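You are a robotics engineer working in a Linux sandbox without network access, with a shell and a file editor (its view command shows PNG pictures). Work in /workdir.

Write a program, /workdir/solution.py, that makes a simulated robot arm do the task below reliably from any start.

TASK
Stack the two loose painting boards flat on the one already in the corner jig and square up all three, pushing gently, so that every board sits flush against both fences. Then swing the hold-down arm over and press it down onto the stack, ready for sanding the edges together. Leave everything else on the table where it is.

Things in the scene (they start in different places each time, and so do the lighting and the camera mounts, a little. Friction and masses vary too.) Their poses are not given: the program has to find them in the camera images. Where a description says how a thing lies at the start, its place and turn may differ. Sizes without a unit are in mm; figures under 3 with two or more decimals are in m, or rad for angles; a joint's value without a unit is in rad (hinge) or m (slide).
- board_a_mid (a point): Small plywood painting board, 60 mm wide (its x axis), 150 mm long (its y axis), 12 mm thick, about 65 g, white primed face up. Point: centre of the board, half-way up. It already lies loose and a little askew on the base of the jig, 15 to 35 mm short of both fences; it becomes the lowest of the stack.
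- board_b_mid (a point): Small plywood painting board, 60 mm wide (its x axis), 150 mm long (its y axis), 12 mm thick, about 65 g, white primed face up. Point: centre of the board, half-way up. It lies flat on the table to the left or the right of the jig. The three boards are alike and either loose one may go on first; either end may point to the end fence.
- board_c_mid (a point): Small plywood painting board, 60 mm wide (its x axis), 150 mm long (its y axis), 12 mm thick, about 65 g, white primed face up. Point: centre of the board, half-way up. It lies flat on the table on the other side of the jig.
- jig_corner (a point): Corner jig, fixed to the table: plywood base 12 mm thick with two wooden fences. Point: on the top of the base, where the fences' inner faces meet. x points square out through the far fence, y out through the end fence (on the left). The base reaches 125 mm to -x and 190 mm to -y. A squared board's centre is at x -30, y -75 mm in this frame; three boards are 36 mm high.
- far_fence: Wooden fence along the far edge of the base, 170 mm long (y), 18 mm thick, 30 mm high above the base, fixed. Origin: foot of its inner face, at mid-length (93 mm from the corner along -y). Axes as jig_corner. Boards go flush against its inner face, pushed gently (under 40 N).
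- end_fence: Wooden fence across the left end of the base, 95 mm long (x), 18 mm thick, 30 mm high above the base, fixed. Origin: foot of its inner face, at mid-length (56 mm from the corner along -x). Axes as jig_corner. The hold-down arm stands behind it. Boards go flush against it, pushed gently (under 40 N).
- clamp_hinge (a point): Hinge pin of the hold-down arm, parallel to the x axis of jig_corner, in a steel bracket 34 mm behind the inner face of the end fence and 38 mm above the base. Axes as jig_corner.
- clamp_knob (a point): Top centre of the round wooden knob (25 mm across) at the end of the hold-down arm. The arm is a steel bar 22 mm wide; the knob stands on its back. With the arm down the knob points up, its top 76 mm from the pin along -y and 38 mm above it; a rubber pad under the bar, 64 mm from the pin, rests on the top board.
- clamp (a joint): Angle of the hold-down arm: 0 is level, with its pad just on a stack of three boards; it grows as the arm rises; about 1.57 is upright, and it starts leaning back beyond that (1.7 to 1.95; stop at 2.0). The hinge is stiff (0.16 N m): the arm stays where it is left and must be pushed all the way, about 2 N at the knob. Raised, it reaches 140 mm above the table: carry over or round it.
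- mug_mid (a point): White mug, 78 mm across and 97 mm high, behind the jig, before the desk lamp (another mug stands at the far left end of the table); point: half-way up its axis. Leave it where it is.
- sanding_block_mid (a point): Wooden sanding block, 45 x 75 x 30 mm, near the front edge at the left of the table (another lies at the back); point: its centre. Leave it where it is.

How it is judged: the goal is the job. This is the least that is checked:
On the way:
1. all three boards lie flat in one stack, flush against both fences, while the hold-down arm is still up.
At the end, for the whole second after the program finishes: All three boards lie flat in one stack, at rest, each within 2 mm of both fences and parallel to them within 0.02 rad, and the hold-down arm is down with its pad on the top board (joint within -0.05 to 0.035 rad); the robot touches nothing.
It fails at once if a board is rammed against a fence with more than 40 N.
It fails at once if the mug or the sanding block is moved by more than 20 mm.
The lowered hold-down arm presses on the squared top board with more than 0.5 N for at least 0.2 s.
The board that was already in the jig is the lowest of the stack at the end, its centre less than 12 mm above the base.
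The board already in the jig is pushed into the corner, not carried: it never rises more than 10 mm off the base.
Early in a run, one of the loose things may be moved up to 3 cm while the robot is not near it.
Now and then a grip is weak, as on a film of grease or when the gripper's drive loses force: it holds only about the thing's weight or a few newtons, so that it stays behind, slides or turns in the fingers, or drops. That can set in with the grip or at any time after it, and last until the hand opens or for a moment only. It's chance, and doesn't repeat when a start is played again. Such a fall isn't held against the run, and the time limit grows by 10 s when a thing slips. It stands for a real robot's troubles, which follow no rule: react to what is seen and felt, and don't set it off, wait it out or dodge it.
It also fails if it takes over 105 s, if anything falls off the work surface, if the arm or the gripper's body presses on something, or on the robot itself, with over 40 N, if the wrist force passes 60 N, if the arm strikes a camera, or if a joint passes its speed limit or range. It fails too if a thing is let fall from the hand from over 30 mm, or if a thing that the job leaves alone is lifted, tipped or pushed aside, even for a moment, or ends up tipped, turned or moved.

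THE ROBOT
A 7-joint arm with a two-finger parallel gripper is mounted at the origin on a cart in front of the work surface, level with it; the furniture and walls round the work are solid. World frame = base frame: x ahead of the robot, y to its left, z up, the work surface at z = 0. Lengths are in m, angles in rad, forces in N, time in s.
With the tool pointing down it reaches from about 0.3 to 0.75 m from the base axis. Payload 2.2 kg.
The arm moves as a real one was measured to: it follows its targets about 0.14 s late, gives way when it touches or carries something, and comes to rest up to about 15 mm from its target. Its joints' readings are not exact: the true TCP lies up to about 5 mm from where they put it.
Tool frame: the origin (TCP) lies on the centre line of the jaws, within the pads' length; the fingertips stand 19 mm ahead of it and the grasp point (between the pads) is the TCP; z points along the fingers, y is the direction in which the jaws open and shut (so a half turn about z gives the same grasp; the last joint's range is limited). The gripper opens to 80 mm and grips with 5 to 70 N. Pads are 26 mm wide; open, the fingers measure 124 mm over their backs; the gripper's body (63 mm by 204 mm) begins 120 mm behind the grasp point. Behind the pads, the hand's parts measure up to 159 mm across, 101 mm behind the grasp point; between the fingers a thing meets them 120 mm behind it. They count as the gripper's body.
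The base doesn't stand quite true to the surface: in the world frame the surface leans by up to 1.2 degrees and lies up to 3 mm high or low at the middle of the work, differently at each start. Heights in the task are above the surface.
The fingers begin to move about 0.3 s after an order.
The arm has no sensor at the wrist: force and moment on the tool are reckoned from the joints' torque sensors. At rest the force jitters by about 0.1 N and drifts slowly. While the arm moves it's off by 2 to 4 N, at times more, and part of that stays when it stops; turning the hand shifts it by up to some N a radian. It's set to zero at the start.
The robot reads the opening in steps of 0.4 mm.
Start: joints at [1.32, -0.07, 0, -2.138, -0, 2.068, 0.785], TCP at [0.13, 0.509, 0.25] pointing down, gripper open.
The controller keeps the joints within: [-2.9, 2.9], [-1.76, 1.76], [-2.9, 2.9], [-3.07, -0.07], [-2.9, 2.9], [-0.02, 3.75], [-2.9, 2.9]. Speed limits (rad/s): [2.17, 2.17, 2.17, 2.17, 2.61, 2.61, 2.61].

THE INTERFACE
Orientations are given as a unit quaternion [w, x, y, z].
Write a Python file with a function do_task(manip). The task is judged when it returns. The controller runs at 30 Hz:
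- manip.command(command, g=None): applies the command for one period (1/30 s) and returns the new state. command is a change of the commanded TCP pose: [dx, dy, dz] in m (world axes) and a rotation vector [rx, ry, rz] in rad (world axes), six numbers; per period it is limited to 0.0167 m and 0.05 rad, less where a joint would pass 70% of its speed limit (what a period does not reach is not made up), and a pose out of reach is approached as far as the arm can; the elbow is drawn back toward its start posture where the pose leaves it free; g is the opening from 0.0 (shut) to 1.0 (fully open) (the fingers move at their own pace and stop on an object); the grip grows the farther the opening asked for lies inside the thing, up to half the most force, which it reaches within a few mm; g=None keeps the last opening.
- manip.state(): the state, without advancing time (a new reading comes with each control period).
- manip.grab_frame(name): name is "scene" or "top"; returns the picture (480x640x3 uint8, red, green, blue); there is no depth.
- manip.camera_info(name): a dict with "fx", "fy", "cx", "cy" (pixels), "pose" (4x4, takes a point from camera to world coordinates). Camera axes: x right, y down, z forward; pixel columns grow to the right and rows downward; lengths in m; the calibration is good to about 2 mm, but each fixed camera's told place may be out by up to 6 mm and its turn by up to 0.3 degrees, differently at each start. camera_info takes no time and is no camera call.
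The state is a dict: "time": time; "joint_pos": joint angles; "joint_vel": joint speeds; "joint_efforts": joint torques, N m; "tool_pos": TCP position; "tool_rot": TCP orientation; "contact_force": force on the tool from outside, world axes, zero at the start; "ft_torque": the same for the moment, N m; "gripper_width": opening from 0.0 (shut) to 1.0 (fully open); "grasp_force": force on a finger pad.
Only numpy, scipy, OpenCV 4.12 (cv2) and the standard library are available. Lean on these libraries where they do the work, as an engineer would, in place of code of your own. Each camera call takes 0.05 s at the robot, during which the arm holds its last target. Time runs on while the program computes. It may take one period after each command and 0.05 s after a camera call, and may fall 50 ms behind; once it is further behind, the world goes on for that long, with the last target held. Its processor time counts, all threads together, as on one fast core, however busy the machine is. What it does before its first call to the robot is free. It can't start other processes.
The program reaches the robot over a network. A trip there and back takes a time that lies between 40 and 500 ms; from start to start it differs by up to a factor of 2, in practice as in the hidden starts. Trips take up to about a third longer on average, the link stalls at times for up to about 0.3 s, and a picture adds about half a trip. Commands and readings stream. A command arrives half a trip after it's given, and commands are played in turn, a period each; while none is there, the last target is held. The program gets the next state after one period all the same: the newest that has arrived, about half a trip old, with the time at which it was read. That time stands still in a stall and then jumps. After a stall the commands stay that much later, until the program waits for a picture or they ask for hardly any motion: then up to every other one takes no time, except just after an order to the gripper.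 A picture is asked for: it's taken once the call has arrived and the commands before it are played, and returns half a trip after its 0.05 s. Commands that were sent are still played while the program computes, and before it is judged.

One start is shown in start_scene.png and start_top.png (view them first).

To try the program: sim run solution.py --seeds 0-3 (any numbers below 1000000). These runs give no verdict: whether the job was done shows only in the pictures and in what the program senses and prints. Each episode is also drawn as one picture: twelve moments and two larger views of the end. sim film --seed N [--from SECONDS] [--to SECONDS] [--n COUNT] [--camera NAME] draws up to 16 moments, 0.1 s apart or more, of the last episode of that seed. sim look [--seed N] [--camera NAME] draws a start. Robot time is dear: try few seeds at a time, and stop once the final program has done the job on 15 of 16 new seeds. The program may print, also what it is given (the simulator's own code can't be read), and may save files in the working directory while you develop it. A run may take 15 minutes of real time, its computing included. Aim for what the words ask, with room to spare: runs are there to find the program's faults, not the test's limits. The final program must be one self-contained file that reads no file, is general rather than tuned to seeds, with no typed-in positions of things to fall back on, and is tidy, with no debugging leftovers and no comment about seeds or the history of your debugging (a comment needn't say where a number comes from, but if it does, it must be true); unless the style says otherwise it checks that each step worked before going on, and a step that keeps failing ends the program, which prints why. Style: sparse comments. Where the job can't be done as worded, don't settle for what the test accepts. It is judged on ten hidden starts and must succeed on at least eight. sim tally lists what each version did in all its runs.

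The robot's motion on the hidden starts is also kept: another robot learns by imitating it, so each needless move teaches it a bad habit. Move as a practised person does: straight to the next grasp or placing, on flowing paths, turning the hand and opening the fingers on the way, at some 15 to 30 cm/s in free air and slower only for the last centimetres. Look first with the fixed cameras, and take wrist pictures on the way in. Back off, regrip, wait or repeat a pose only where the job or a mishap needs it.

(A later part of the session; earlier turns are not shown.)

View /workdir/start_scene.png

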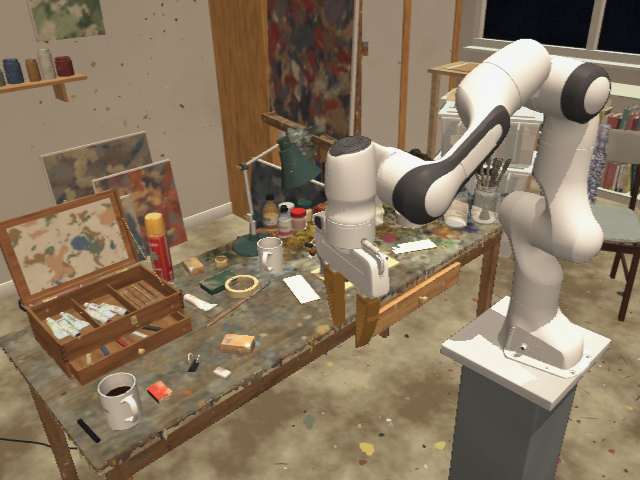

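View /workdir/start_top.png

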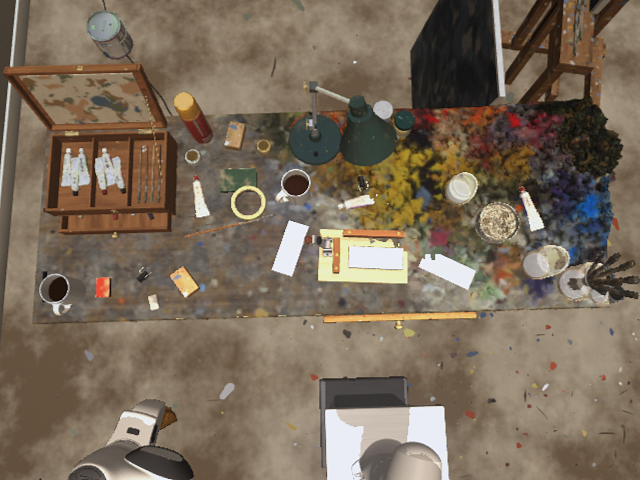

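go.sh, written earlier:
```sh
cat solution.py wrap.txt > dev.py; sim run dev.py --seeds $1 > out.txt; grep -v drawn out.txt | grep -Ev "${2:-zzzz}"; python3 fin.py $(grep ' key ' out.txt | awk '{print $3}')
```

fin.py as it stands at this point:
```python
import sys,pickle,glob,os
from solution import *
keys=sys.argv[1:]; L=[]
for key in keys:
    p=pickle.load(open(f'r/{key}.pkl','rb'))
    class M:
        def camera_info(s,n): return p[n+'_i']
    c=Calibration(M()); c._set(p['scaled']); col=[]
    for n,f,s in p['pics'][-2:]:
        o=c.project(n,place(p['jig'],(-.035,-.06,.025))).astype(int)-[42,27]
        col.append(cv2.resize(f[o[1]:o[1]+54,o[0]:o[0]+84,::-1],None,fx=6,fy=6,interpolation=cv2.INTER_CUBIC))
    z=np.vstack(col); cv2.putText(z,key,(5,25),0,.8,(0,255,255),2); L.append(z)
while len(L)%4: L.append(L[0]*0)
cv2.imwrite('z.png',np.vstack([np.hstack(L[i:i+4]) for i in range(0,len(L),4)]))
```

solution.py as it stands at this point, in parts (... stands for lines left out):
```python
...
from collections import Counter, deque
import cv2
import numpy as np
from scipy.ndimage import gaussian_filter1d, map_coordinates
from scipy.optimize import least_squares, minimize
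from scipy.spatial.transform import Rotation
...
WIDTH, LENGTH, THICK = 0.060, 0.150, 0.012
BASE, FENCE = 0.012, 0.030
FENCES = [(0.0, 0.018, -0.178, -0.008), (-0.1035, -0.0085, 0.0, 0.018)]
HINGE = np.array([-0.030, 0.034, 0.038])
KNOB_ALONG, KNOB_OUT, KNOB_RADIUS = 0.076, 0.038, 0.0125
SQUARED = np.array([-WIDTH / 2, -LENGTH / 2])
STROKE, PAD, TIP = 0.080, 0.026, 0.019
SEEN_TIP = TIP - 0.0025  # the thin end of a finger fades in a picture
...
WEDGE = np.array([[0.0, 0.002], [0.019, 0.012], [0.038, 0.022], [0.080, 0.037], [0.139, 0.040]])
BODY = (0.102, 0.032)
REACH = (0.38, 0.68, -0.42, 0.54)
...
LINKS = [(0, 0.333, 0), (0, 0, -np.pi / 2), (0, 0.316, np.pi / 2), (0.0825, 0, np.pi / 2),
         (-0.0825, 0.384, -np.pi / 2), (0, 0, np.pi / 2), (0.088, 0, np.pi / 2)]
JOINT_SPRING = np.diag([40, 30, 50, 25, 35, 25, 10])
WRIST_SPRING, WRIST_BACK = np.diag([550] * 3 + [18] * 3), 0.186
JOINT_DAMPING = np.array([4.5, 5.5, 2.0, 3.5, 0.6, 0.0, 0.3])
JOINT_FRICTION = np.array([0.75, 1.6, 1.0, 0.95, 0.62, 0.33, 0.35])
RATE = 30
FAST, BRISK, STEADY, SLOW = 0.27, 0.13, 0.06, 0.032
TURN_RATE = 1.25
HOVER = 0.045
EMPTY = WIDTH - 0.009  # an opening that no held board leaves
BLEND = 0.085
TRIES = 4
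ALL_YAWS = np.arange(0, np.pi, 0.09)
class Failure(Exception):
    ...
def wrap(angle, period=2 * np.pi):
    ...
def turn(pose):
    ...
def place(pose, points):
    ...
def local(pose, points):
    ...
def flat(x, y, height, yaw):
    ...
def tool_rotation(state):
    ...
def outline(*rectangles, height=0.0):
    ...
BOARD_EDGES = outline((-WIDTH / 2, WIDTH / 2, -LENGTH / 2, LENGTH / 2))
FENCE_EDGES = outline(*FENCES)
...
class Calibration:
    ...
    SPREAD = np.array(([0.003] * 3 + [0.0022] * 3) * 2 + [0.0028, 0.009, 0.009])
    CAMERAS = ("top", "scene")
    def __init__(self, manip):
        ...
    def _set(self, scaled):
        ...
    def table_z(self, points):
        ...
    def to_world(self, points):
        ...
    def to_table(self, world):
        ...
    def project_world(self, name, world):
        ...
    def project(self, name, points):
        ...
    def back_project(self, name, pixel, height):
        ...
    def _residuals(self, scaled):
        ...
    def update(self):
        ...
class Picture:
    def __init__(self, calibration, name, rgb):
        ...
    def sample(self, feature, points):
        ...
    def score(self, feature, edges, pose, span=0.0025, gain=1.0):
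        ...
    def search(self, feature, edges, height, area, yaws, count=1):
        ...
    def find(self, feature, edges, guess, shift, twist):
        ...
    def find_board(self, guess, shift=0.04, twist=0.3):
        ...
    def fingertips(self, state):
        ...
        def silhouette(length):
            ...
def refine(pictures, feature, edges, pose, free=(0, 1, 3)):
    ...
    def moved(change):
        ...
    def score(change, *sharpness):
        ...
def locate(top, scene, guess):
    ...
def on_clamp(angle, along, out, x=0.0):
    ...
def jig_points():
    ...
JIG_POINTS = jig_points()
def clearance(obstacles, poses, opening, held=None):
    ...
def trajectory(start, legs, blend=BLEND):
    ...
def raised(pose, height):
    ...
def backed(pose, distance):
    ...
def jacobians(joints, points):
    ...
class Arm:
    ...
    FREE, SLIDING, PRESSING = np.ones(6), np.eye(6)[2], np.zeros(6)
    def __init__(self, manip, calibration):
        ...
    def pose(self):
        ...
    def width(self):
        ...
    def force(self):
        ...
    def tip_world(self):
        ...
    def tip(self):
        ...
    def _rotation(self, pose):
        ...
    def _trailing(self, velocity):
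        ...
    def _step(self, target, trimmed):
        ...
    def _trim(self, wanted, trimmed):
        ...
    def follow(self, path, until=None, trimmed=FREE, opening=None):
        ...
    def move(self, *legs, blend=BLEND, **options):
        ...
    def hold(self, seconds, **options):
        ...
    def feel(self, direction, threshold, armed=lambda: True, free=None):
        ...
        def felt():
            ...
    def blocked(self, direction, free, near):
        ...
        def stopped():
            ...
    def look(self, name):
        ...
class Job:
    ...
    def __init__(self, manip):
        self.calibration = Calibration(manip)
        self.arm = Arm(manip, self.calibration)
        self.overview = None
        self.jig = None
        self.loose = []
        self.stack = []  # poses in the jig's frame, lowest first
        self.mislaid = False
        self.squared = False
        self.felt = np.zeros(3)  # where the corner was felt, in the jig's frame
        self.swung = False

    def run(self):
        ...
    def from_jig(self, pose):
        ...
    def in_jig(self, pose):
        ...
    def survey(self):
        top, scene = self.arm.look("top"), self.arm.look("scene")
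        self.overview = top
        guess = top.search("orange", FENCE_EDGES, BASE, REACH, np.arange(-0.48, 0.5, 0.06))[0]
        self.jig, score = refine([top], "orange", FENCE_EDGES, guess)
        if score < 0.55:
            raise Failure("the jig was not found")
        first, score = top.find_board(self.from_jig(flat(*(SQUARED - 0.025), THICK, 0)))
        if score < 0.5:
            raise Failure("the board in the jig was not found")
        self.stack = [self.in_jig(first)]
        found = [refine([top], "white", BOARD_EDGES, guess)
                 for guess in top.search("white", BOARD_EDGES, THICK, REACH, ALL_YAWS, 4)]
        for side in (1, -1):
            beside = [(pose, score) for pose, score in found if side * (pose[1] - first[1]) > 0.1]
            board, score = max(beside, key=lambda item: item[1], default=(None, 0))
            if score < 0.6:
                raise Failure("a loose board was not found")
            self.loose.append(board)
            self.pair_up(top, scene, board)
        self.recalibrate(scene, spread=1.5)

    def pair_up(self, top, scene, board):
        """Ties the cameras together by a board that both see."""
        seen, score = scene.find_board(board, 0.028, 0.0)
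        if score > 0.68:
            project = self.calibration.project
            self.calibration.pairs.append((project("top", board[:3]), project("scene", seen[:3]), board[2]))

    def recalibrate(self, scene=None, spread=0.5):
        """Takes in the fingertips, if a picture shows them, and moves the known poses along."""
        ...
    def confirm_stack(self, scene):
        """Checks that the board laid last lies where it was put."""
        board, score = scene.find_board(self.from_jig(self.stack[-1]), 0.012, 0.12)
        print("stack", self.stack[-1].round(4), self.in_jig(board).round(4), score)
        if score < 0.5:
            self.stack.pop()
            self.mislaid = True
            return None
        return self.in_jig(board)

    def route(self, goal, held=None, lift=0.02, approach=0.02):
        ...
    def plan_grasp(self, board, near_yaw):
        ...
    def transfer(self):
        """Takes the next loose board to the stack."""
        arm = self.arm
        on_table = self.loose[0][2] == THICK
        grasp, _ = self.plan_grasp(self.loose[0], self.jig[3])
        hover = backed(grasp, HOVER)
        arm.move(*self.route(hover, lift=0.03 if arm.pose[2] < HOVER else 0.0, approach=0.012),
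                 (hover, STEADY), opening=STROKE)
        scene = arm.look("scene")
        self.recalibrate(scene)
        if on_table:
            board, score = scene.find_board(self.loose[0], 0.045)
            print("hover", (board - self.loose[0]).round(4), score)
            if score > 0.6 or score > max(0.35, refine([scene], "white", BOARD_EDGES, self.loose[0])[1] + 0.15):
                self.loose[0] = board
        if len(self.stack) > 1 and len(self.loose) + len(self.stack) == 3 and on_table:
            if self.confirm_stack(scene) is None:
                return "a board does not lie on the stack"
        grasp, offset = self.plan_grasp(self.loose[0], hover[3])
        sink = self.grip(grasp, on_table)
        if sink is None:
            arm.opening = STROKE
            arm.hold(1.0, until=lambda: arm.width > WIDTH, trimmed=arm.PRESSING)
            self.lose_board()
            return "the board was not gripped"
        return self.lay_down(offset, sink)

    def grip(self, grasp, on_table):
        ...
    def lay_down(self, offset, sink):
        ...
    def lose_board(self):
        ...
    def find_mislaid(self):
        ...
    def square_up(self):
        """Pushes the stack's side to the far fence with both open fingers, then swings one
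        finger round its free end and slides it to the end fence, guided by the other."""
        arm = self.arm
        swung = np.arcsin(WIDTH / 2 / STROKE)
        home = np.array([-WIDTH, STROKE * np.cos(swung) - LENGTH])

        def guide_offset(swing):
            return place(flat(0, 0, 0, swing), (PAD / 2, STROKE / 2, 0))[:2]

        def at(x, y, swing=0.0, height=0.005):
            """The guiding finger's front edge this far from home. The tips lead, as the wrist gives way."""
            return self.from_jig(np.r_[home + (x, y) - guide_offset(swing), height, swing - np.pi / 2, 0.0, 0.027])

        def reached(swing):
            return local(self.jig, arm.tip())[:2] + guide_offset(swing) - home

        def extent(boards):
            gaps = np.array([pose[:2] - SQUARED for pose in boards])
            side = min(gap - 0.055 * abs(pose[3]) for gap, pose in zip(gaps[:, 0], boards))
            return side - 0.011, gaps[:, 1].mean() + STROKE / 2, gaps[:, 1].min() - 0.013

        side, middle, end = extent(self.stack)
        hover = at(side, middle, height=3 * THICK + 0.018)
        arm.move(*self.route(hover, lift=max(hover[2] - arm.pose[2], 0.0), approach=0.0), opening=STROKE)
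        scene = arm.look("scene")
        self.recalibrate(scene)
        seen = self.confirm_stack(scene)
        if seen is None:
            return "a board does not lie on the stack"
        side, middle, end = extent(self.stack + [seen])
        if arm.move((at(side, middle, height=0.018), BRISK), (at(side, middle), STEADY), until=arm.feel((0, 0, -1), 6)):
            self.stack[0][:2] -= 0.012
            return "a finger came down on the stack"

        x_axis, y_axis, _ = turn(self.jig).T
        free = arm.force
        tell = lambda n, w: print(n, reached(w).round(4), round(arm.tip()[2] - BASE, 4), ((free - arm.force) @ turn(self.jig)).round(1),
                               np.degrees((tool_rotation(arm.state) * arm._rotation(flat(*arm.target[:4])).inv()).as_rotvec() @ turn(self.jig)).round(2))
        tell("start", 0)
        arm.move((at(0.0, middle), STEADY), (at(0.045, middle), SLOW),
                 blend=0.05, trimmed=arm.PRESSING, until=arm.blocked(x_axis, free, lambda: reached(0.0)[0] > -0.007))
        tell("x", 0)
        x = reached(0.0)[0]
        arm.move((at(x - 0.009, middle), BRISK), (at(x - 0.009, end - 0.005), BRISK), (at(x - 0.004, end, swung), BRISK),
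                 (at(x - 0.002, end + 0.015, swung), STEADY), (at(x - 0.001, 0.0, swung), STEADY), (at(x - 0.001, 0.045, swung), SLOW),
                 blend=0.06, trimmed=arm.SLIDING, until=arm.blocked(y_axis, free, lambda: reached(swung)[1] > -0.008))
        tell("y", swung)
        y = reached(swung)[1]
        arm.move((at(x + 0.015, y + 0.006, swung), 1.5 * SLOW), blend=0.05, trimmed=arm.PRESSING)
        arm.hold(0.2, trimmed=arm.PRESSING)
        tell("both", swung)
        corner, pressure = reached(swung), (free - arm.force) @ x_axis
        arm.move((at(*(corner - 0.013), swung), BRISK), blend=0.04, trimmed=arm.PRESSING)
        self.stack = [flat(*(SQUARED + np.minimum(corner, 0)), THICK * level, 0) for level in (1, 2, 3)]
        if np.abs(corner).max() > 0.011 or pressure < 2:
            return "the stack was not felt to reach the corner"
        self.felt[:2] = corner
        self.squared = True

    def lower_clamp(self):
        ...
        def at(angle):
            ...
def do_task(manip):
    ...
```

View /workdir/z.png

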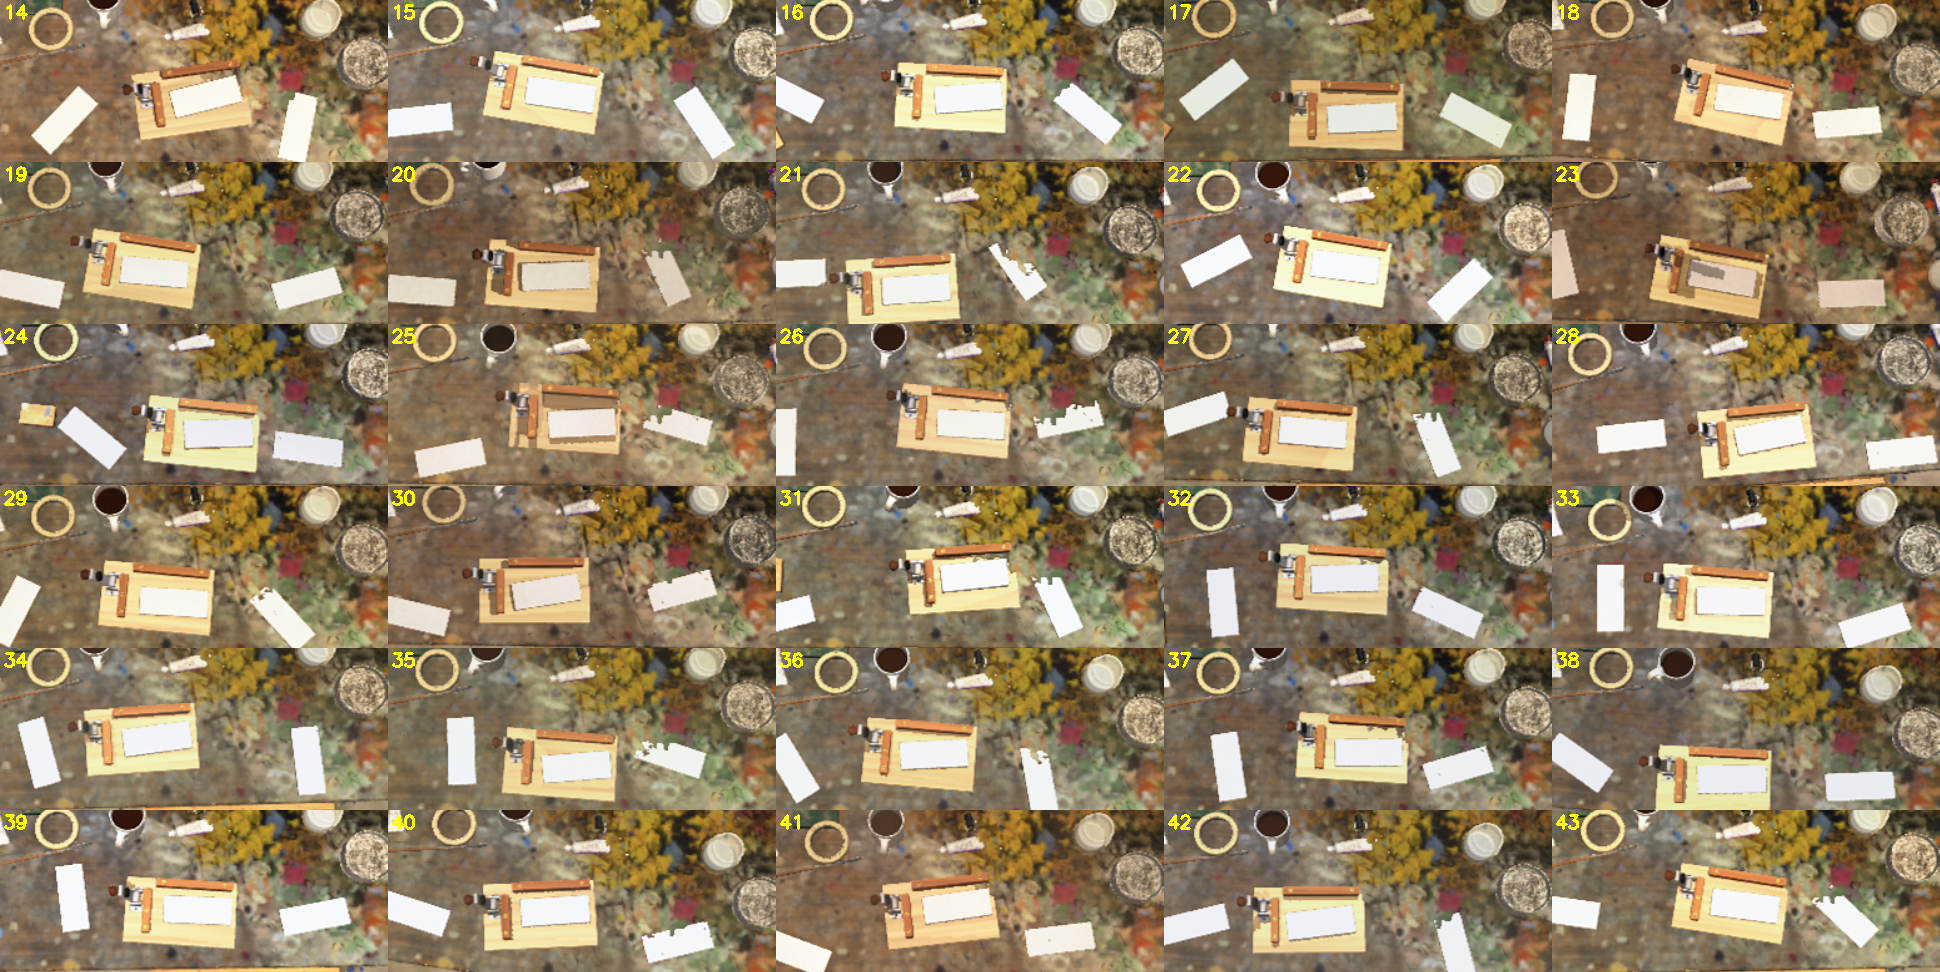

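```bash
cd /workdir; sed -i 's/^    print(.END.)/    print("END",[len(x) for x in (j.calibration.pairs,j.calibration.hands,j.calibration.touches)])/' wrap.txt; sed -i 's/^            if score < 0.6:/            print("found", board.round(3), score, [round(float(s), 2) for _, s in beside])\n&/' solution.py; sh go.sh 21,23,24,26,33,35 ' (first|down|start|grip) |printed'
```

View /workdir/z.png

```text
seed 21: ran (33.86 s, 0.12 s of it while the program computed)
  peaks (forces smoothed over 0.04 s; joint_speed as a share of its limit): {'wrist_N': 16.44, 'joint_speed': 0.49}
    0.5 found [0.533 0.43  0.012 0.071 0.    0.   ] 0.9590292 [0.96, 0.96]
    0.5 found [ 0.561 -0.081  0.012  2.193  0.     0.   ] 0.75257045 [0.75]
    3.1 hover [-0.0009 -0.0004  0.      0.0017  0.      0.    ] 0.79742885
    4.3 touch True [-0.002   0.0008  0.0021]
    8.8 next [ 0.0262  0.0004  0.     -0.0384  0.      0.    ] 0.48287913
    8.9 laid [ 0.0002 -0.0029  0.0024] [0.3 0.3 0.3] 0.0 0.0021
    10.9 hover [0.0245 0.0016 0.     0.0275 0.     0.    ] 0.51393294
    10.9 stack [-0.0544 -0.0985  0.024  -0.      0.      0.    ] [-0.0526 -0.1026  0.024  -0.0054  0.      0.    ] 0.9728408
    12.1 touch True [0.0002 0.0025 0.0033]
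    15.6 laid [-0.0015 -0.0033  0.001 ] [1.1 1.6 0.3] 0.0 0.0019
    17.7 stack [-0.0544 -0.0985  0.036  -0.      0.      0.    ] [-0.0563 -0.0991  0.036  -0.0511  0.      0.    ] 0.705548
    20.1 x [0.0009 0.0181] 0.0044 [ 6.8  2.6 -1.7] [ 0.35 -0.16 -0.36]
    22.2 y [-0.0008 -0.0016] 0.0042 [-0.2  7.2  3.1] [ 0.82 -1.36 -0.52]
    23.1 both [ 0.0014 -0.0018] 0.0039 [ 7.2  4.6 -0.8] [ 0.41  0.32 -0.64]
    26.0 check 0.9918872 [-0.0001 -0.0011] -0.002730167711489706
    29.0 clamp True [ 0.0021  0.0051 -0.0025] [-1.62044606 -1.835496   10.06031498]
    29.9 END [1, 4, 2]
    32.5 FINAL 0 0.94 [-0.1 -1.1] -0.0054
    32.5 key 0.3915
seed 23: ran (34.83 s, 0.1 s of it while the program computed)
  peaks (forces smoothed over 0.04 s; joint_speed as a share of its limit): {'wrist_N': 17.98, 'joint_speed': 0.51}
    0.5 found [0.524 0.433 0.012 1.853 0.    0.   ] 0.9862268 [0.99]
    0.5 found [ 0.474 -0.229  0.012  0.055  0.     0.   ] 0.957525 [0.96, 0.49]
    3.1 hover [-0.0016  0.0002  0.     -0.0045  0.      0.    ] 0.7617944
    4.2 touch True [-0.0019  0.002   0.0037]
    8.8 next [0.0147 0.0085 0.     0.0102 0.     0.    ] 0.7879468
    8.9 laid [-0.0015 -0.0037  0.0017] [-0.7  1.   0.4] 0.0 0.0014
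    11.1 hover [-0.0001  0.0015  0.      0.0035  0.      0.    ] 0.8082292
    11.1 stack [-0.053  -0.0939  0.024   0.0005  0.      0.    ] [-0.0525 -0.1011  0.024  -0.0053  0.      0.    ] 0.9425925
    12.2 touch True [ 0.0019 -0.0001  0.0031]
    16.1 laid [-0.0022 -0.0017 -0.0004] [-0.9  1.5 -0.6] 0.0 0.0016
    18.5 stack [-0.053  -0.0939  0.036   0.0005  0.      0.    ] [-0.0544 -0.0926  0.036  -0.0239  0.      0.    ] 0.7669174
    20.8 x [-0.0004  0.0233] 0.0044 [ 7.2  1.2 -4. ] [ 0.33 -0.46 -0.6 ]
    23.1 y [-0.0054  0.0007] 0.0039 [-0.7  7.3 -0. ] [ 0.72 -1.06 -1.08]
    24.0 both [0.0007 0.0001] 0.0032 [ 5.8  3.  -4.5] [ 0.16 -0.24 -0.91]
    27.0 check 0.99569434 [-0.0004  0.0001] 0.0009738691876781669
    30.0 clamp True [ 0.0006  0.0053 -0.0025] [-3.55932004 -0.13405515 11.11146203]
    31.0 END [2, 4, 2]
    33.4 FINAL 0 0.95 [-0.9 -0.5] 0.0039
    33.4 key 0.3405
seed 24: ran (33.87 s, 0.15 s of it while the program computed)
  peaks (forces smoothed over 0.04 s; joint_speed as a share of its limit): {'wrist_N': 13.42, 'joint_speed': 0.48}
    0.4 found [0.496 0.286 0.012 2.457 0.    0.   ] 0.99063236 [0.99]
    0.4 found [ 0.471 -0.189  0.012  3.003  0.     0.   ] 0.9602957 [0.96]
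    3.1 hover [ 0.0054 -0.007   0.     -0.0244  0.      0.    ] 0.810422
    4.2 touch True [-0.001   0.0014  0.0012]
    8.2 next [ 0.0227 -0.0013  0.     -0.0161  0.      0.    ] 0.88738656
    8.3 laid [-0.0001  0.0013 -0.0036] [-1.6 -0.7 -0.1] 0.0 0.0014
    10.2 hover [-0.0003  0.0007  0.     -0.0014  0.      0.    ] 0.6541758
    10.2 stack [-0.053  -0.0999  0.024   0.1308  0.      0.    ] [-0.0574 -0.0953  0.024   0.1408  0.      0.    ] 0.97105557
    11.6 touch True [-0.0003  0.0009 -0.0063]
    14.8 laid [-0.001  -0.0005  0.001 ] [-0.9  1.2 -0.8] 0.0 0.0014
    17.1 stack [-0.053  -0.0999  0.036   0.1308  0.      0.    ] [-0.0543 -0.1042  0.036   0.1366  0.      0.    ] 0.7384945
    19.5 x [0.0046 0.0175] 0.0033 [ 6.7 -0.3 -2.9] [ 0.59 -0.54  0.32]
    21.9 y [ 0.002  -0.0025] 0.0039 [-0.6  6.9  1.8] [ 0.92 -1.35 -0.74]
    22.8 both [ 0.0046 -0.0027] 0.0038 [ 7.   3.5 -2.4] [ 0.6 -0.2 -1.1]
    25.9 check 0.9964347 [-0.0005 -0.0001] -0.0014469016090836728
    29.1 clamp True [ 0.0031  0.0057 -0.0037] [-3.64607085  0.54199859 13.07901313]
    30.2 END [1, 4, 2]
    32.5 FINAL 0 0.94 [-0.5 -0.1] 0.0012
    32.5 key 0.3482
seed 26: ran (33.57 s, 0.11 s of it while the program computed)
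  peaks (forces smoothed over 0.04 s; joint_speed as a share of its limit): {'wrist_N': 11.66, 'joint_speed': 0.55}
    0.4 found [0.503 0.456 0.012 1.586 0.    0.   ] 0.938461 [0.94]
    0.4 found [ 0.551 -0.183  0.012  0.189  0.     0.   ] 0.7060117 [0.71]
    2.9 hover [0.0001 0.0005 0.     0.0013 0.     0.    ] 0.8571752
    4.1 touch True [-0.0022  0.0009 -0.001 ]
    8.4 next [-0.0267  0.0054  0.      0.0151  0.      0.    ] 0.8411382
    8.6 laid [-0.0001 -0.0016 -0.    ] [ 0.6 -0.2 -1.3] 0.0 0.0011
    10.4 hover [ 0.0004  0.0023  0.     -0.0051  0.      0.    ] 0.6630006
    10.4 stack [-0.0588 -0.1022  0.024   0.0468  0.      0.    ] [-0.0627 -0.0919  0.024   0.0288  0.      0.    ] 0.9664442
    11.6 touch True [-0.0007  0.0005 -0.0014]
    14.9 laid [-0.0022 -0.0011  0.0005] [ 0.3  0.8 -1.5] 0.0 0.0019
    17.1 stack [-0.0588 -0.1022  0.036   0.0468  0.      0.    ] [-0.0641 -0.1071  0.036   0.0441  0.      0.    ] 0.66789144
    19.5 x [0.0053 0.0141] 0.004 [ 6.7  0.7 -2. ] [-0.2  -0.63  0.04]
    21.8 y [ 0.0042 -0.0005] 0.0043 [-0.3  6.6  2.2] [ 0.78 -1.41 -0.82]
    22.7 both [ 0.0053 -0.0007] 0.0042 [ 6.6  4.8 -1.8] [ 0.34  0.45 -0.88]
    25.5 check 0.99582803 [-0.0004  0.0005] 0.001865348188630378
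    28.6 clamp True [ 0.0028  0.0036 -0.0032] [-3.06280272  0.66581167 11.46835393]
    29.6 END [1, 4, 2]
    32.2 FINAL 0 0.95 [-0.4  0.4] 0.0037
    32.2 key 0.3507
seed 33: ran (34.57 s, 0.21 s of it while the program computed)
  peaks (forces smoothed over 0.04 s; joint_speed as a share of its limit): {'wrist_N': 10.7, 'joint_speed': 0.64}
    0.4 found [0.544 0.358 0.012 1.592 0.    0.   ] 0.994407 [0.99]
    0.4 found [ 0.476 -0.23   0.012  0.29   0.     0.   ] 0.96588284 [0.97, 0.97]
    3.1 hover [0.0058 0.0136 0.     0.0171 0.     0.    ] 0.8136427
    4.4 touch True [-0.0022  0.0021  0.0013]
    8.7 next [-0.0001  0.0009  0.      0.002   0.      0.    ] 0.9155073
    8.8 laid [ 0.0009 -0.0011  0.0015] [-0.4 -2.1 -0.4] -0.02 0.0013
    11.0 hover [0.0009 0.0005 0.     0.0083 0.     0.    ] 0.89549816
    11.0 stack [-0.0543 -0.1002  0.024   0.0652  0.      0.    ] [-0.054  -0.0976  0.024   0.0504  0.      0.    ] 0.9797276
    12.1 touch True [-0.0007  0.0011  0.0032]
    15.8 laid [ 0.0021 -0.0012 -0.0001] [-1.3  0.5  0.5] 0.0 0.0021
    18.0 stack [-0.0543 -0.1002  0.036   0.0652  0.      0.    ] [-0.0539 -0.0977  0.036   0.0518  0.      0.    ] 0.7685076
    20.4 x [0.0025 0.0185] 0.0043 [ 6.6  1.9 -2.8] [ 0.05 -0.44 -0.09]
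    22.6 y [-0.0009 -0.0016] 0.0039 [-0.3  6.8  0. ] [ 0.62 -1.16 -0.57]
    23.5 both [ 0.0029 -0.002 ] 0.0037 [ 6.6  3.3 -1.7] [ 0.08  0.14 -0.49]
    26.3 check 0.9956051 [-0.0002 -0.0004] 0.0006149930306116325
    29.4 clamp True [ 0.0013  0.003  -0.004 ] [-3.29945247 -0.58005624 10.66154661]
    30.4 END [2, 4, 2]
    33.2 FINAL 0 0.94 [-0.2 -0.6] 0.0023
    33.2 key 0.3896
seed 35: ran (33.4 s, 0.15 s of it while the program computed)
  peaks (forces smoothed over 0.04 s; joint_speed as a share of its limit): {'wrist_N': 11.95, 'joint_speed': 0.55}
    0.3 found [0.538 0.304 0.012 1.621 0.    0.   ] 0.9906366 [0.99]
    0.3 found [ 0.53  -0.163  0.012  2.825  0.     0.   ] 0.7572215 [0.76]
    3.2 hover [-0.0002  0.0002  0.      0.0079  0.      0.    ] 0.9429175
    4.4 touch True [-0.0005  0.0029  0.0004]
    8.7 next [-0.0217  0.0279  0.     -0.021   0.      0.    ] 0.8239698
    8.9 laid [-0.0012 -0.0005 -0.0013] [ 0.3 -0.3  0.4] 0.055 0.0014
    10.8 hover [-0.      0.001   0.     -0.0009  0.      0.    ] 0.55491596
    10.8 stack [-0.057  -0.1018  0.024   0.1556  0.      0.    ] [-0.0605 -0.1006  0.024   0.1374  0.      0.    ] 0.96708745
    12.1 touch True [ 0.0011 -0.0001 -0.0038]
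    15.4 laid [-0.0044  0.0001  0.0009] [0.2 0.9 0.3] 0.0 0.0014
    17.8 stack [-0.057  -0.1018  0.036   0.1556  0.      0.    ] [-0.0605 -0.1033  0.036   0.1752  0.      0.    ] 0.6893249
    20.2 x [-0.0005  0.0172] 0.0042 [ 6.9  0.6 -1.4] [ 0.73 -0.36 -0.41]
    22.4 y [-0.0032  0.0021] 0.0049 [-0.7  7.   1.5] [ 1.03 -1.58 -0.53]
    23.2 both [0.     0.0021] 0.0041 [ 6.2  5.4 -1. ] [ 0.79  0.15 -0.76]
    26.0 check 0.9950841 [-0.0007 -0.0007] -0.005284048319892598
    28.9 clamp True [ 0.0014  0.0067 -0.0022] [-2.81048192  0.1395471   8.24446274]
    29.8 END [1, 4, 2]
    32.1 FINAL 0 0.95 [-0.8 -0.7] -0.0031
    32.1 key 0.3661
6 run
```

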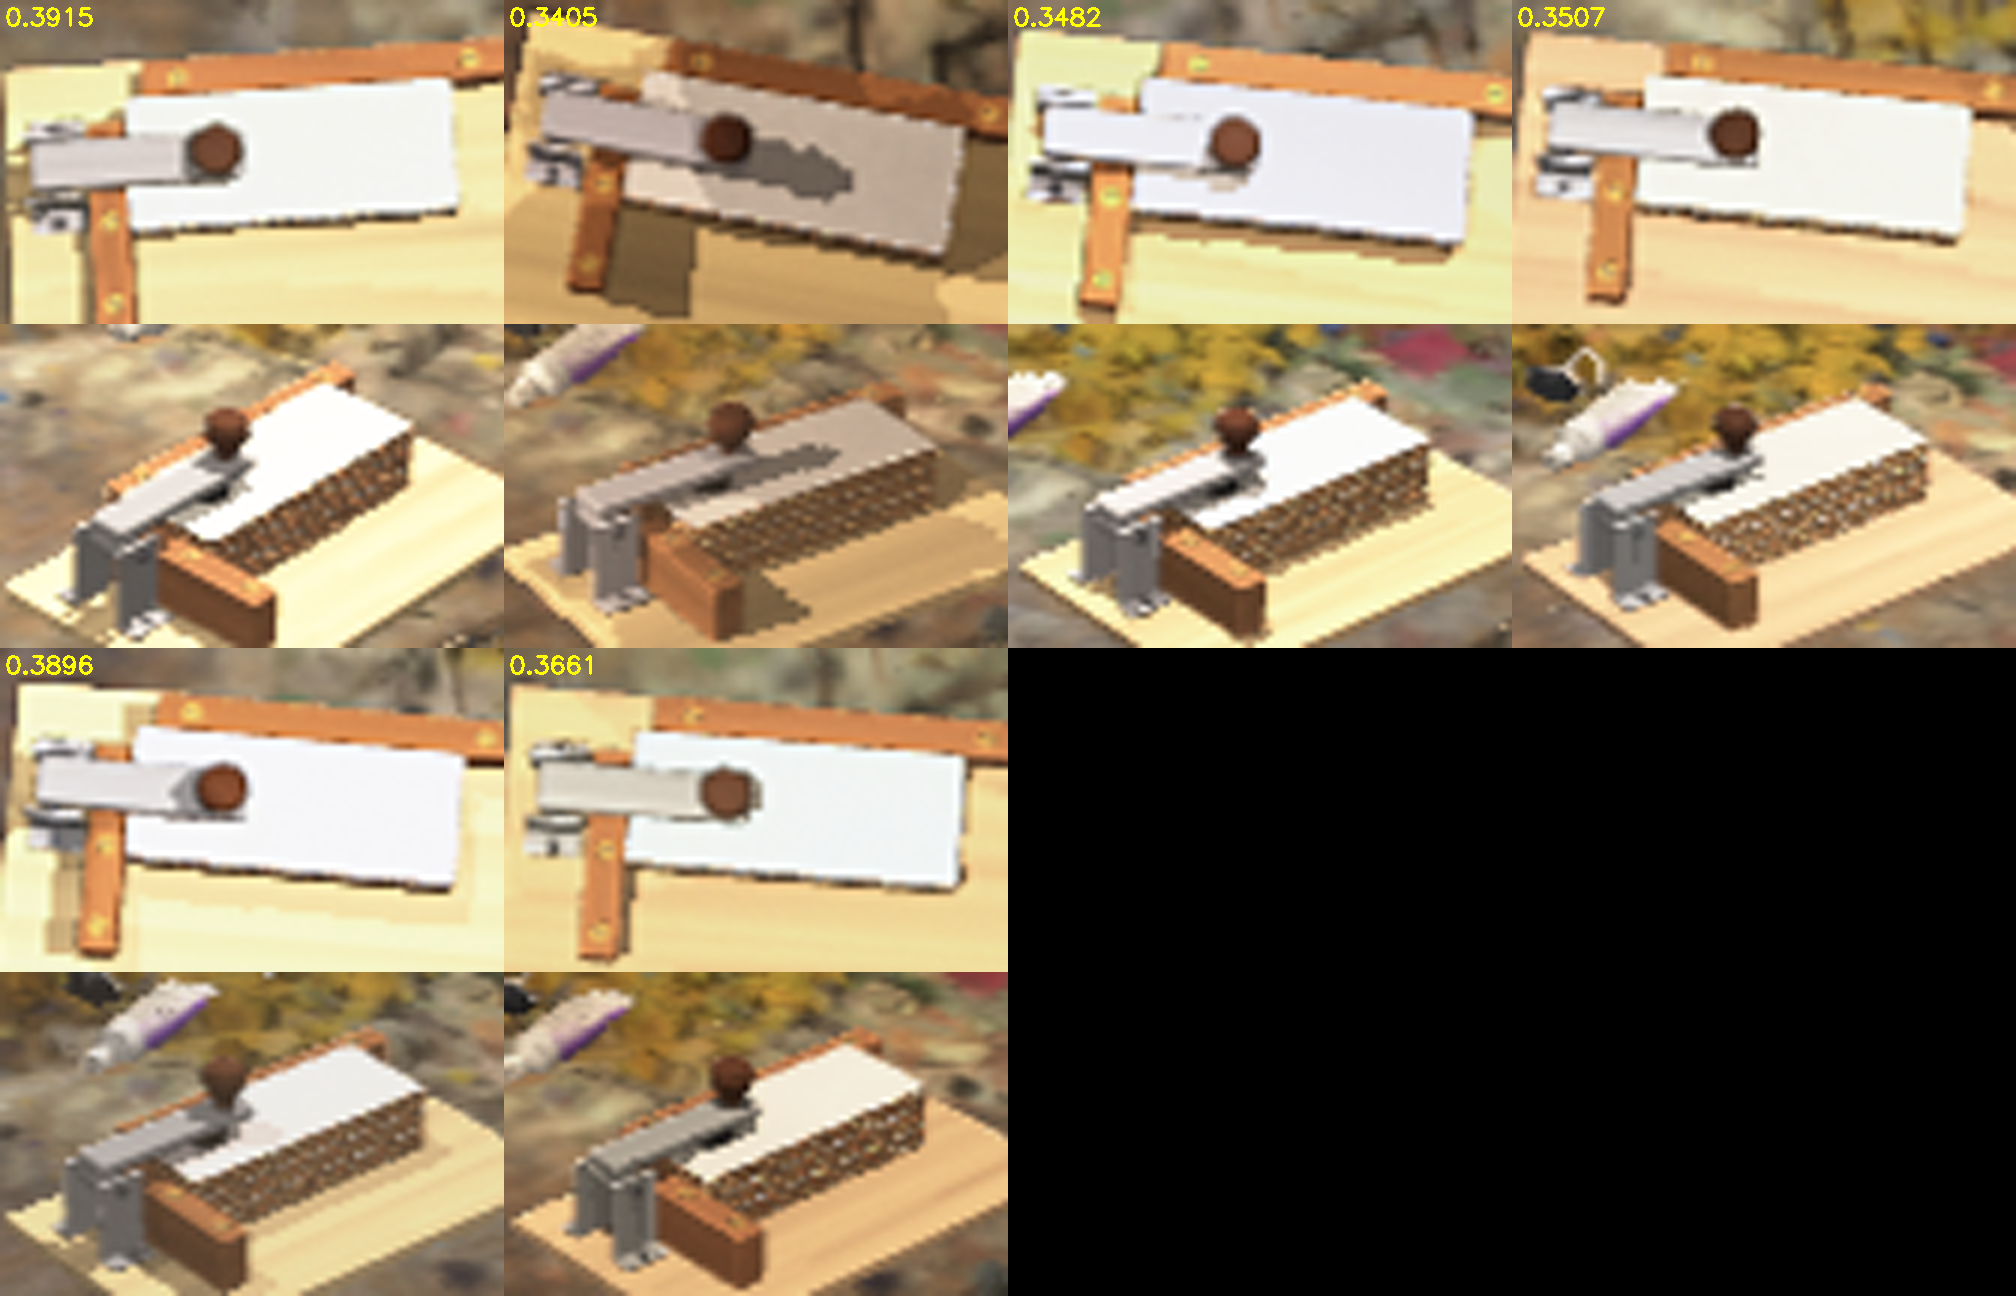

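```bash
cd /workdir; python3 - <<'E'
s=open('solution.py').read()
def rep(a,b):
    global s
    assert s.count(a)==1,a
    s=s.replace(a,b)
rep('''    def pair_up(self, top, scene, board):
        """Ties the cameras together by a board that both see."""
        seen, score = scene.find_board(board, 0.028, 0.0)
        if score > 0.68:''','''    def pair_up(self, scene, board, within):
        """Ties the cameras together by a board found from the top, if the scene camera sees it there."""
        seen, score = scene.find_board(board, 0.028, 0.0)
        if score > 0.65 and np.linalg.norm((seen - board)[:2]) < within:''')
rep("self.pair_up(top, scene, board)","self.pair_up(scene, board, within=0.04)")
rep("        self.overview = top\n",""); rep("        self.overview = None\n","")
rep('''        scene = arm.look("scene")
        self.recalibrate(scene)
        if on_table:''','''        scene = arm.look("scene")
        if len(self.calibration.pairs) < 2 and not self.calibration.touches:
            self.pair_up(scene, self.loose[0], within=0.012)
        self.recalibrate(scene)
        if on_table:''')
rep("            if score < 0.6:\n","            if score < 0.5:\n")
open('solution.py','w').write(s)
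w=open('wrap.txt').read()
w=w.replace("        st=s.m.command(c,g);","""        a=s.job.arm
        if DROP and g==0 and s.n==0 and len(s.job.stack)==s.plan[0] and a.pose[2]>.05 and s.plan[1](local(s.job.jig,a.pose[:3])[1]): s.n=1; print('HARNESS lets go')
        if 0<s.n<7: s.n+=1; g=.82
        st=s.m.command(c,g);""").replace("s.job=None","s.job=None; s.n=0; s.plan=PLANS[int(m.camera_info('top')['pose'][0,3]*1e4+.5)] if DROP else None")
w=w.replace("class _M:","DROP=True\nPLANS={3507:(1,lambda y:y<.13),3482:(1,lambda y:y<.03),3896:(2,lambda y:y>-.26),3405:(2,lambda y:y>-.19)}\nclass _M:")
open('wrap_drop.txt','w').write(w)
E
cat > knob.py <<'E'
import sys,pickle
from solution import *
for key in sys.argv[1:]:
    p=pickle.load(open(f'r/{key}.pkl','rb'))
    class M:
        def camera_info(s,n): return p[n+'_i']
    c=Calibration(M()); c._set(p['scaled']); f=p['pics'][-1][1]; sc=Picture(c,'scene',f); J=p['jig']
    b0=np.r_[place(J,(*SQUARED,.036)),J[3:]]; b,_=refine([sc],'white',BOARD_EDGES,b0,free=(0,1))
    sh=c.project('scene',b[:3])-c.project('scene',b0[:3]); g=np.log(f[...,1]+12.)
    A=np.linspace(0,2*np.pi,40); U=np.c_[np.cos(A),np.sin(A)]; best=[]
    for th in np.arange(-.1,.2,.005):
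        u=c.project('scene',place(J,on_clamp(th,.076,.0255)))+sh
        best.append((max((map_coordinates(g,(u+(dx,0)+U*5).T[::-1],order=1)-map_coordinates(g,(u+(dx,0)+U*3.3).T[::-1],order=1)).mean() for dx in np.arange(-1,1.1,.25)),th))
    print(key,'clamp angle about',round(max(best)[1],3))
E
python3 knob.py 0.3915 0.3405 0.3482 0.3507 0.3896 0.3661 0.3522 0.3601 0.3755 0.3337 0.3295 0.3835
cat solution.py wrap_drop.txt > dev.py; sim run dev.py --seeds 23,24,26,33 > out.txt; grep -Ev ' (first|down|start|grip|found|next|x|y) |printed' out.txt;  python3 fin.py $(grep ' key ' out.txt | awk '{print $3}')
```

View /workdir/z.png

```text
0.3915 clamp angle about 0.04
0.3405 clamp angle about 0.025
0.3482 clamp angle about 0.0
0.3507 clamp angle about -0.01
0.3896 clamp angle about 0.035
0.3661 clamp angle about 0.005
0.3522 clamp angle about 0.105
0.3601 clamp angle about 0.03
0.3755 clamp angle about 0.03
0.3337 clamp angle about 0.025
0.3295 clamp angle about 0.04
0.3835 clamp angle about 0.025
seed 23: ran (36.46 s, 0.38 s of it while the program computed)
  peaks (forces smoothed over 0.04 s; joint_speed as a share of its limit): {'wrist_N': 11.7, 'joint_speed': 0.5}
    3.1 hover [-0.0016  0.0002  0.     -0.0025  0.      0.    ] 0.7645746
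    4.2 touch True [-0.0018  0.002   0.0036]
    8.9 laid [-0.0002 -0.0007 -0.0009] [0.3 0.7 0.1] 0.0 0.0014
    11.1 hover [0.     0.0012 0.     0.0029 0.     0.    ] 0.8162621
    11.1 stack [-0.053  -0.0939  0.024   0.0012  0.      0.    ] [-0.051  -0.0982  0.024  -0.003   0.      0.    ] 0.94329834
    12.3 touch True [ 0.0022 -0.0003  0.0022]
    14.2 HARNESS lets go
    15.3 the board slipped out of the fingers
    17.6 candidate [0.487 0.057 0.049 2.979 0.019 0.005] 0.7669753
    17.6 candidate [ 0.598 -0.025  0.036  0.212 -0.171  0.248] 0.44443887
    17.6 candidate [0.592 0.043 0.048 2.984 0.196 0.017] 0.42234898
    17.6 candidate [ 0.368 -0.041  0.03   0.33  -0.101  0.25 ] 0.31880248
    19.2 stack [-0.0596 -0.1088  0.036  -0.0036  0.      0.    ] [-0.0594 -0.1085  0.036  -0.0012  0.      0.    ] 0.6292251
    25.4 both [ 0.0011 -0.0007] 0.0034 [ 4.2  1.  -2.1] [-0.22 -0.6  -0.17]
    28.4 check 0.99541676 [-0.0003  0.0001] 0.0027073152224819097
    31.6 clamp True [ 0.0015  0.0028 -0.004 ] [-2.59550245 -0.21996821 10.3692028 ]
    32.6 END [2, 4, 2]
    35.1 FINAL 0 0.95 [-0.8 -0.5] 0.0047
    35.1 key 0.3405
seed 24: ran (40.53 s, 0.37 s of it while the program computed)
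  peaks (forces smoothed over 0.04 s; joint_speed as a share of its limit): {'wrist_N': 11.1, 'joint_speed': 0.63}
    3.1 hover [ 0.0005 -0.0011  0.     -0.0162  0.      0.    ] 0.80996037
    4.4 touch True [-0.0007  0.0007 -0.0023]
    6.4 HARNESS lets go
    7.3 the board slipped out of the fingers
    9.4 candidate [ 0.495 -0.194  0.011  3.001  0.014 -0.004] 0.9276184
    9.4 candidate [ 0.5    0.034  0.047 -0.032 -0.044  0.126] 0.8309556
    9.4 candidate [ 0.431  0.043  0.042  0.036 -0.089  0.159] 0.50801104
    9.4 candidate [ 0.429  0.097  0.049  0.023 -0.111  0.142] 0.48332277
    12.5 touch False [-0.0045  0.0019  0.0061]
    15.1 laid [-0.0008 -0.0006  0.002 ] [-0.6  0.4  0.1] 0.015 0.0023
    17.0 hover [ 0.      0.0002  0.     -0.0047  0.      0.    ] 0.6463985
    17.0 stack [-0.051  -0.0998  0.024   0.1311  0.      0.    ] [-0.0527 -0.1017  0.024   0.1635  0.      0.    ] 0.97983545
    18.4 touch True [ 0.0016  0.0004 -0.0047]
    21.8 laid [-0.0035 -0.0011  0.0008] [-1.6  0.6 -0.9] 0.0 0.0015
    24.3 stack [-0.053  -0.0998  0.036   0.1311  0.      0.    ] [-0.0557 -0.1046  0.036   0.1274  0.      0.    ] 0.7309271
    29.9 both [ 0.0034 -0.0022] 0.0038 [6.6 3.1 0.3] [ 0.69 -0.07 -1.4 ]
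    32.9 check 0.9964587 [-0.0005 -0.    ] -0.0017054412569088573
    35.9 clamp True [ 0.0018  0.0062 -0.003 ] [-2.72629696 -1.25252865  9.60592421]
    36.9 END [2, 5, 2]
    39.2 FINAL 0 0.94 [-0.5 -0.1] 0.0005
    39.2 key 0.3482
seed 26: ran (40.73 s, 0.32 s of it while the program computed)
  peaks (forces smoothed over 0.04 s; joint_speed as a share of its limit): {'wrist_N': 11.53, 'joint_speed': 0.71}
    2.9 hover [-0.0004  0.0001  0.     -0.0005  0.      0.    ] 0.86422324
    4.1 touch True [-0.0022  0.0008 -0.0011]
    6.1 HARNESS lets go
    6.9 the board slipped out of the fingers
    8.8 candidate [0.538 0.035 0.024 3.077 0.002 0.006] 0.9583931
    8.8 candidate [ 0.468  0.203  0.02   2.1    0.299 -0.006] 0.98183644
    8.8 candidate [ 0.523 -0.182  0.012  0.198  0.013 -0.002] 0.86943626
    8.8 candidate [ 0.716 -0.196  0.017  0.263 -0.139  0.103] 0.47802305
    11.7 touch False [ 0.0017 -0.0007  0.0053]
    15.6 laid [-0.0102  0.0079  0.0012] [-0.9  1.8 -1. ] -0.04 0.0025
    17.3 hover [ 0.0004  0.0014  0.     -0.0016  0.      0.    ] 0.67974657
    17.3 stack [-0.0586 -0.1022  0.024   0.0476  0.      0.    ] [-0.0687 -0.0922  0.024  -0.0274  0.      0.    ] 0.9550819
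    18.6 touch True [ 0.0024  0.0001 -0.0005]
    21.8 laid [-0.0035 -0.0005  0.0005] [-0.6  0.9 -1.3] 0.0 0.0024
    23.9 stack [-0.0586 -0.1022  0.036   0.0476  0.      0.    ] [-0.0642 -0.1034  0.036   0.0457  0.      0.    ] 0.7131639
    29.8 both [0.0036 0.0001] 0.0042 [ 5.6  5.3 -2. ] [-0.07 -0.73 -1.61]
    32.9 check 0.9958662 [-0.0003  0.0006] 0.00097658311648674
    35.9 clamp True [ 0.0029  0.0047 -0.0031] [-2.37115808 -0.22647164  8.44114733]
    36.9 END [2, 5, 2]
    39.4 FINAL 0 0.95 [-0.4  0.5] 0.0048
    39.4 key 0.3507
seed 33: stopped at 42.11 s: the arm or the gripper's body pressed on something with over 40 N (42.11 s, 0.47 s of it while the program computed)
  peaks (forces smoothed over 0.04 s; joint_speed as a share of its limit): {'wrist_N': 35.33, 'joint_speed': 0.71}
    3.1 hover [0.0058 0.0136 0.     0.0163 0.     0.    ] 0.8120586
    4.3 touch True [-0.0022  0.0021  0.0013]
    8.8 laid [ 0.0009 -0.0009  0.0014] [-0.7 -2.  -0.4] -0.02 0.0013
    11.0 hover [0.0008 0.0006 0.     0.008  0.     0.    ] 0.89556366
    11.0 stack [-0.0543 -0.1002  0.024   0.0652  0.      0.    ] [-0.0539 -0.0974  0.024   0.0509  0.      0.    ] 0.98050964
    12.1 touch True [-0.0007  0.0011  0.0032]
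    13.8 HARNESS lets go
    14.7 the board slipped out of the fingers
    16.7 candidate [ 0.526  0.093  0.035 -0.034 -0.008  0.002] 0.7712081
    16.7 candidate [ 0.474  0.001  0.037  2.915  0.478 -0.175] 0.95766395
    16.7 candidate [ 0.71  -0.265  0.021  2.586  0.405  0.054] 0.36337835
    16.7 candidate [0.541 0.209 0.013 1.49  0.484 0.129] 0.336989
    19.7 touch False [-0.0082  0.0001  0.0104]
    22.6 laid [-0.053  -0.0674  0.0006] [-0.8 -0.6 -0.5] 0.0 0.0063
    24.7 stack [-0.0543 -0.1002  0.036   0.0652  0.      0.    ] [-0.0713 -0.0841  0.036   0.0623  0.      0.    ] 0.89102286
    26.6 stack [-0.0543 -0.1002  0.036   0.0652  0.      0.    ] [-0.0711 -0.0847  0.036   0.064   0.      0.    ] 0.9756967
    28.4 stack [-0.0543 -0.1002  0.036   0.0652  0.      0.    ] [-0.071  -0.0848  0.036   0.0629  0.      0.    ] 0.975331
    30.6 stack [-0.0543 -0.1002  0.036   0.0652  0.      0.    ] [-0.0711 -0.0847  0.036   0.0618  0.      0.    ] 0.9753436
    39.0 both [-0.1196 -0.1186] -0.0025 [ 0.9 -1.6  0.6] [-10.49 -18.02   2.31]
    40.0 the stack was not felt to reach the corner
    41.4 stack [-0.1496 -0.1936  0.036   0.      0.      0.    ] [-0.1541 -0.2029  0.036  -0.0396  0.      0.    ] 0.22686204
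    41.4 a board does not lie on the stack
seed 23 drawn, picture: /workdir/pics/film_44_23.png
seed 24 drawn, picture: /workdir/pics/film_44_24.png
seed 26 drawn, picture: /workdir/pics/film_44_26.png
seed 33 drawn, picture: /workdir/pics/film_44_33.png
4 run
```

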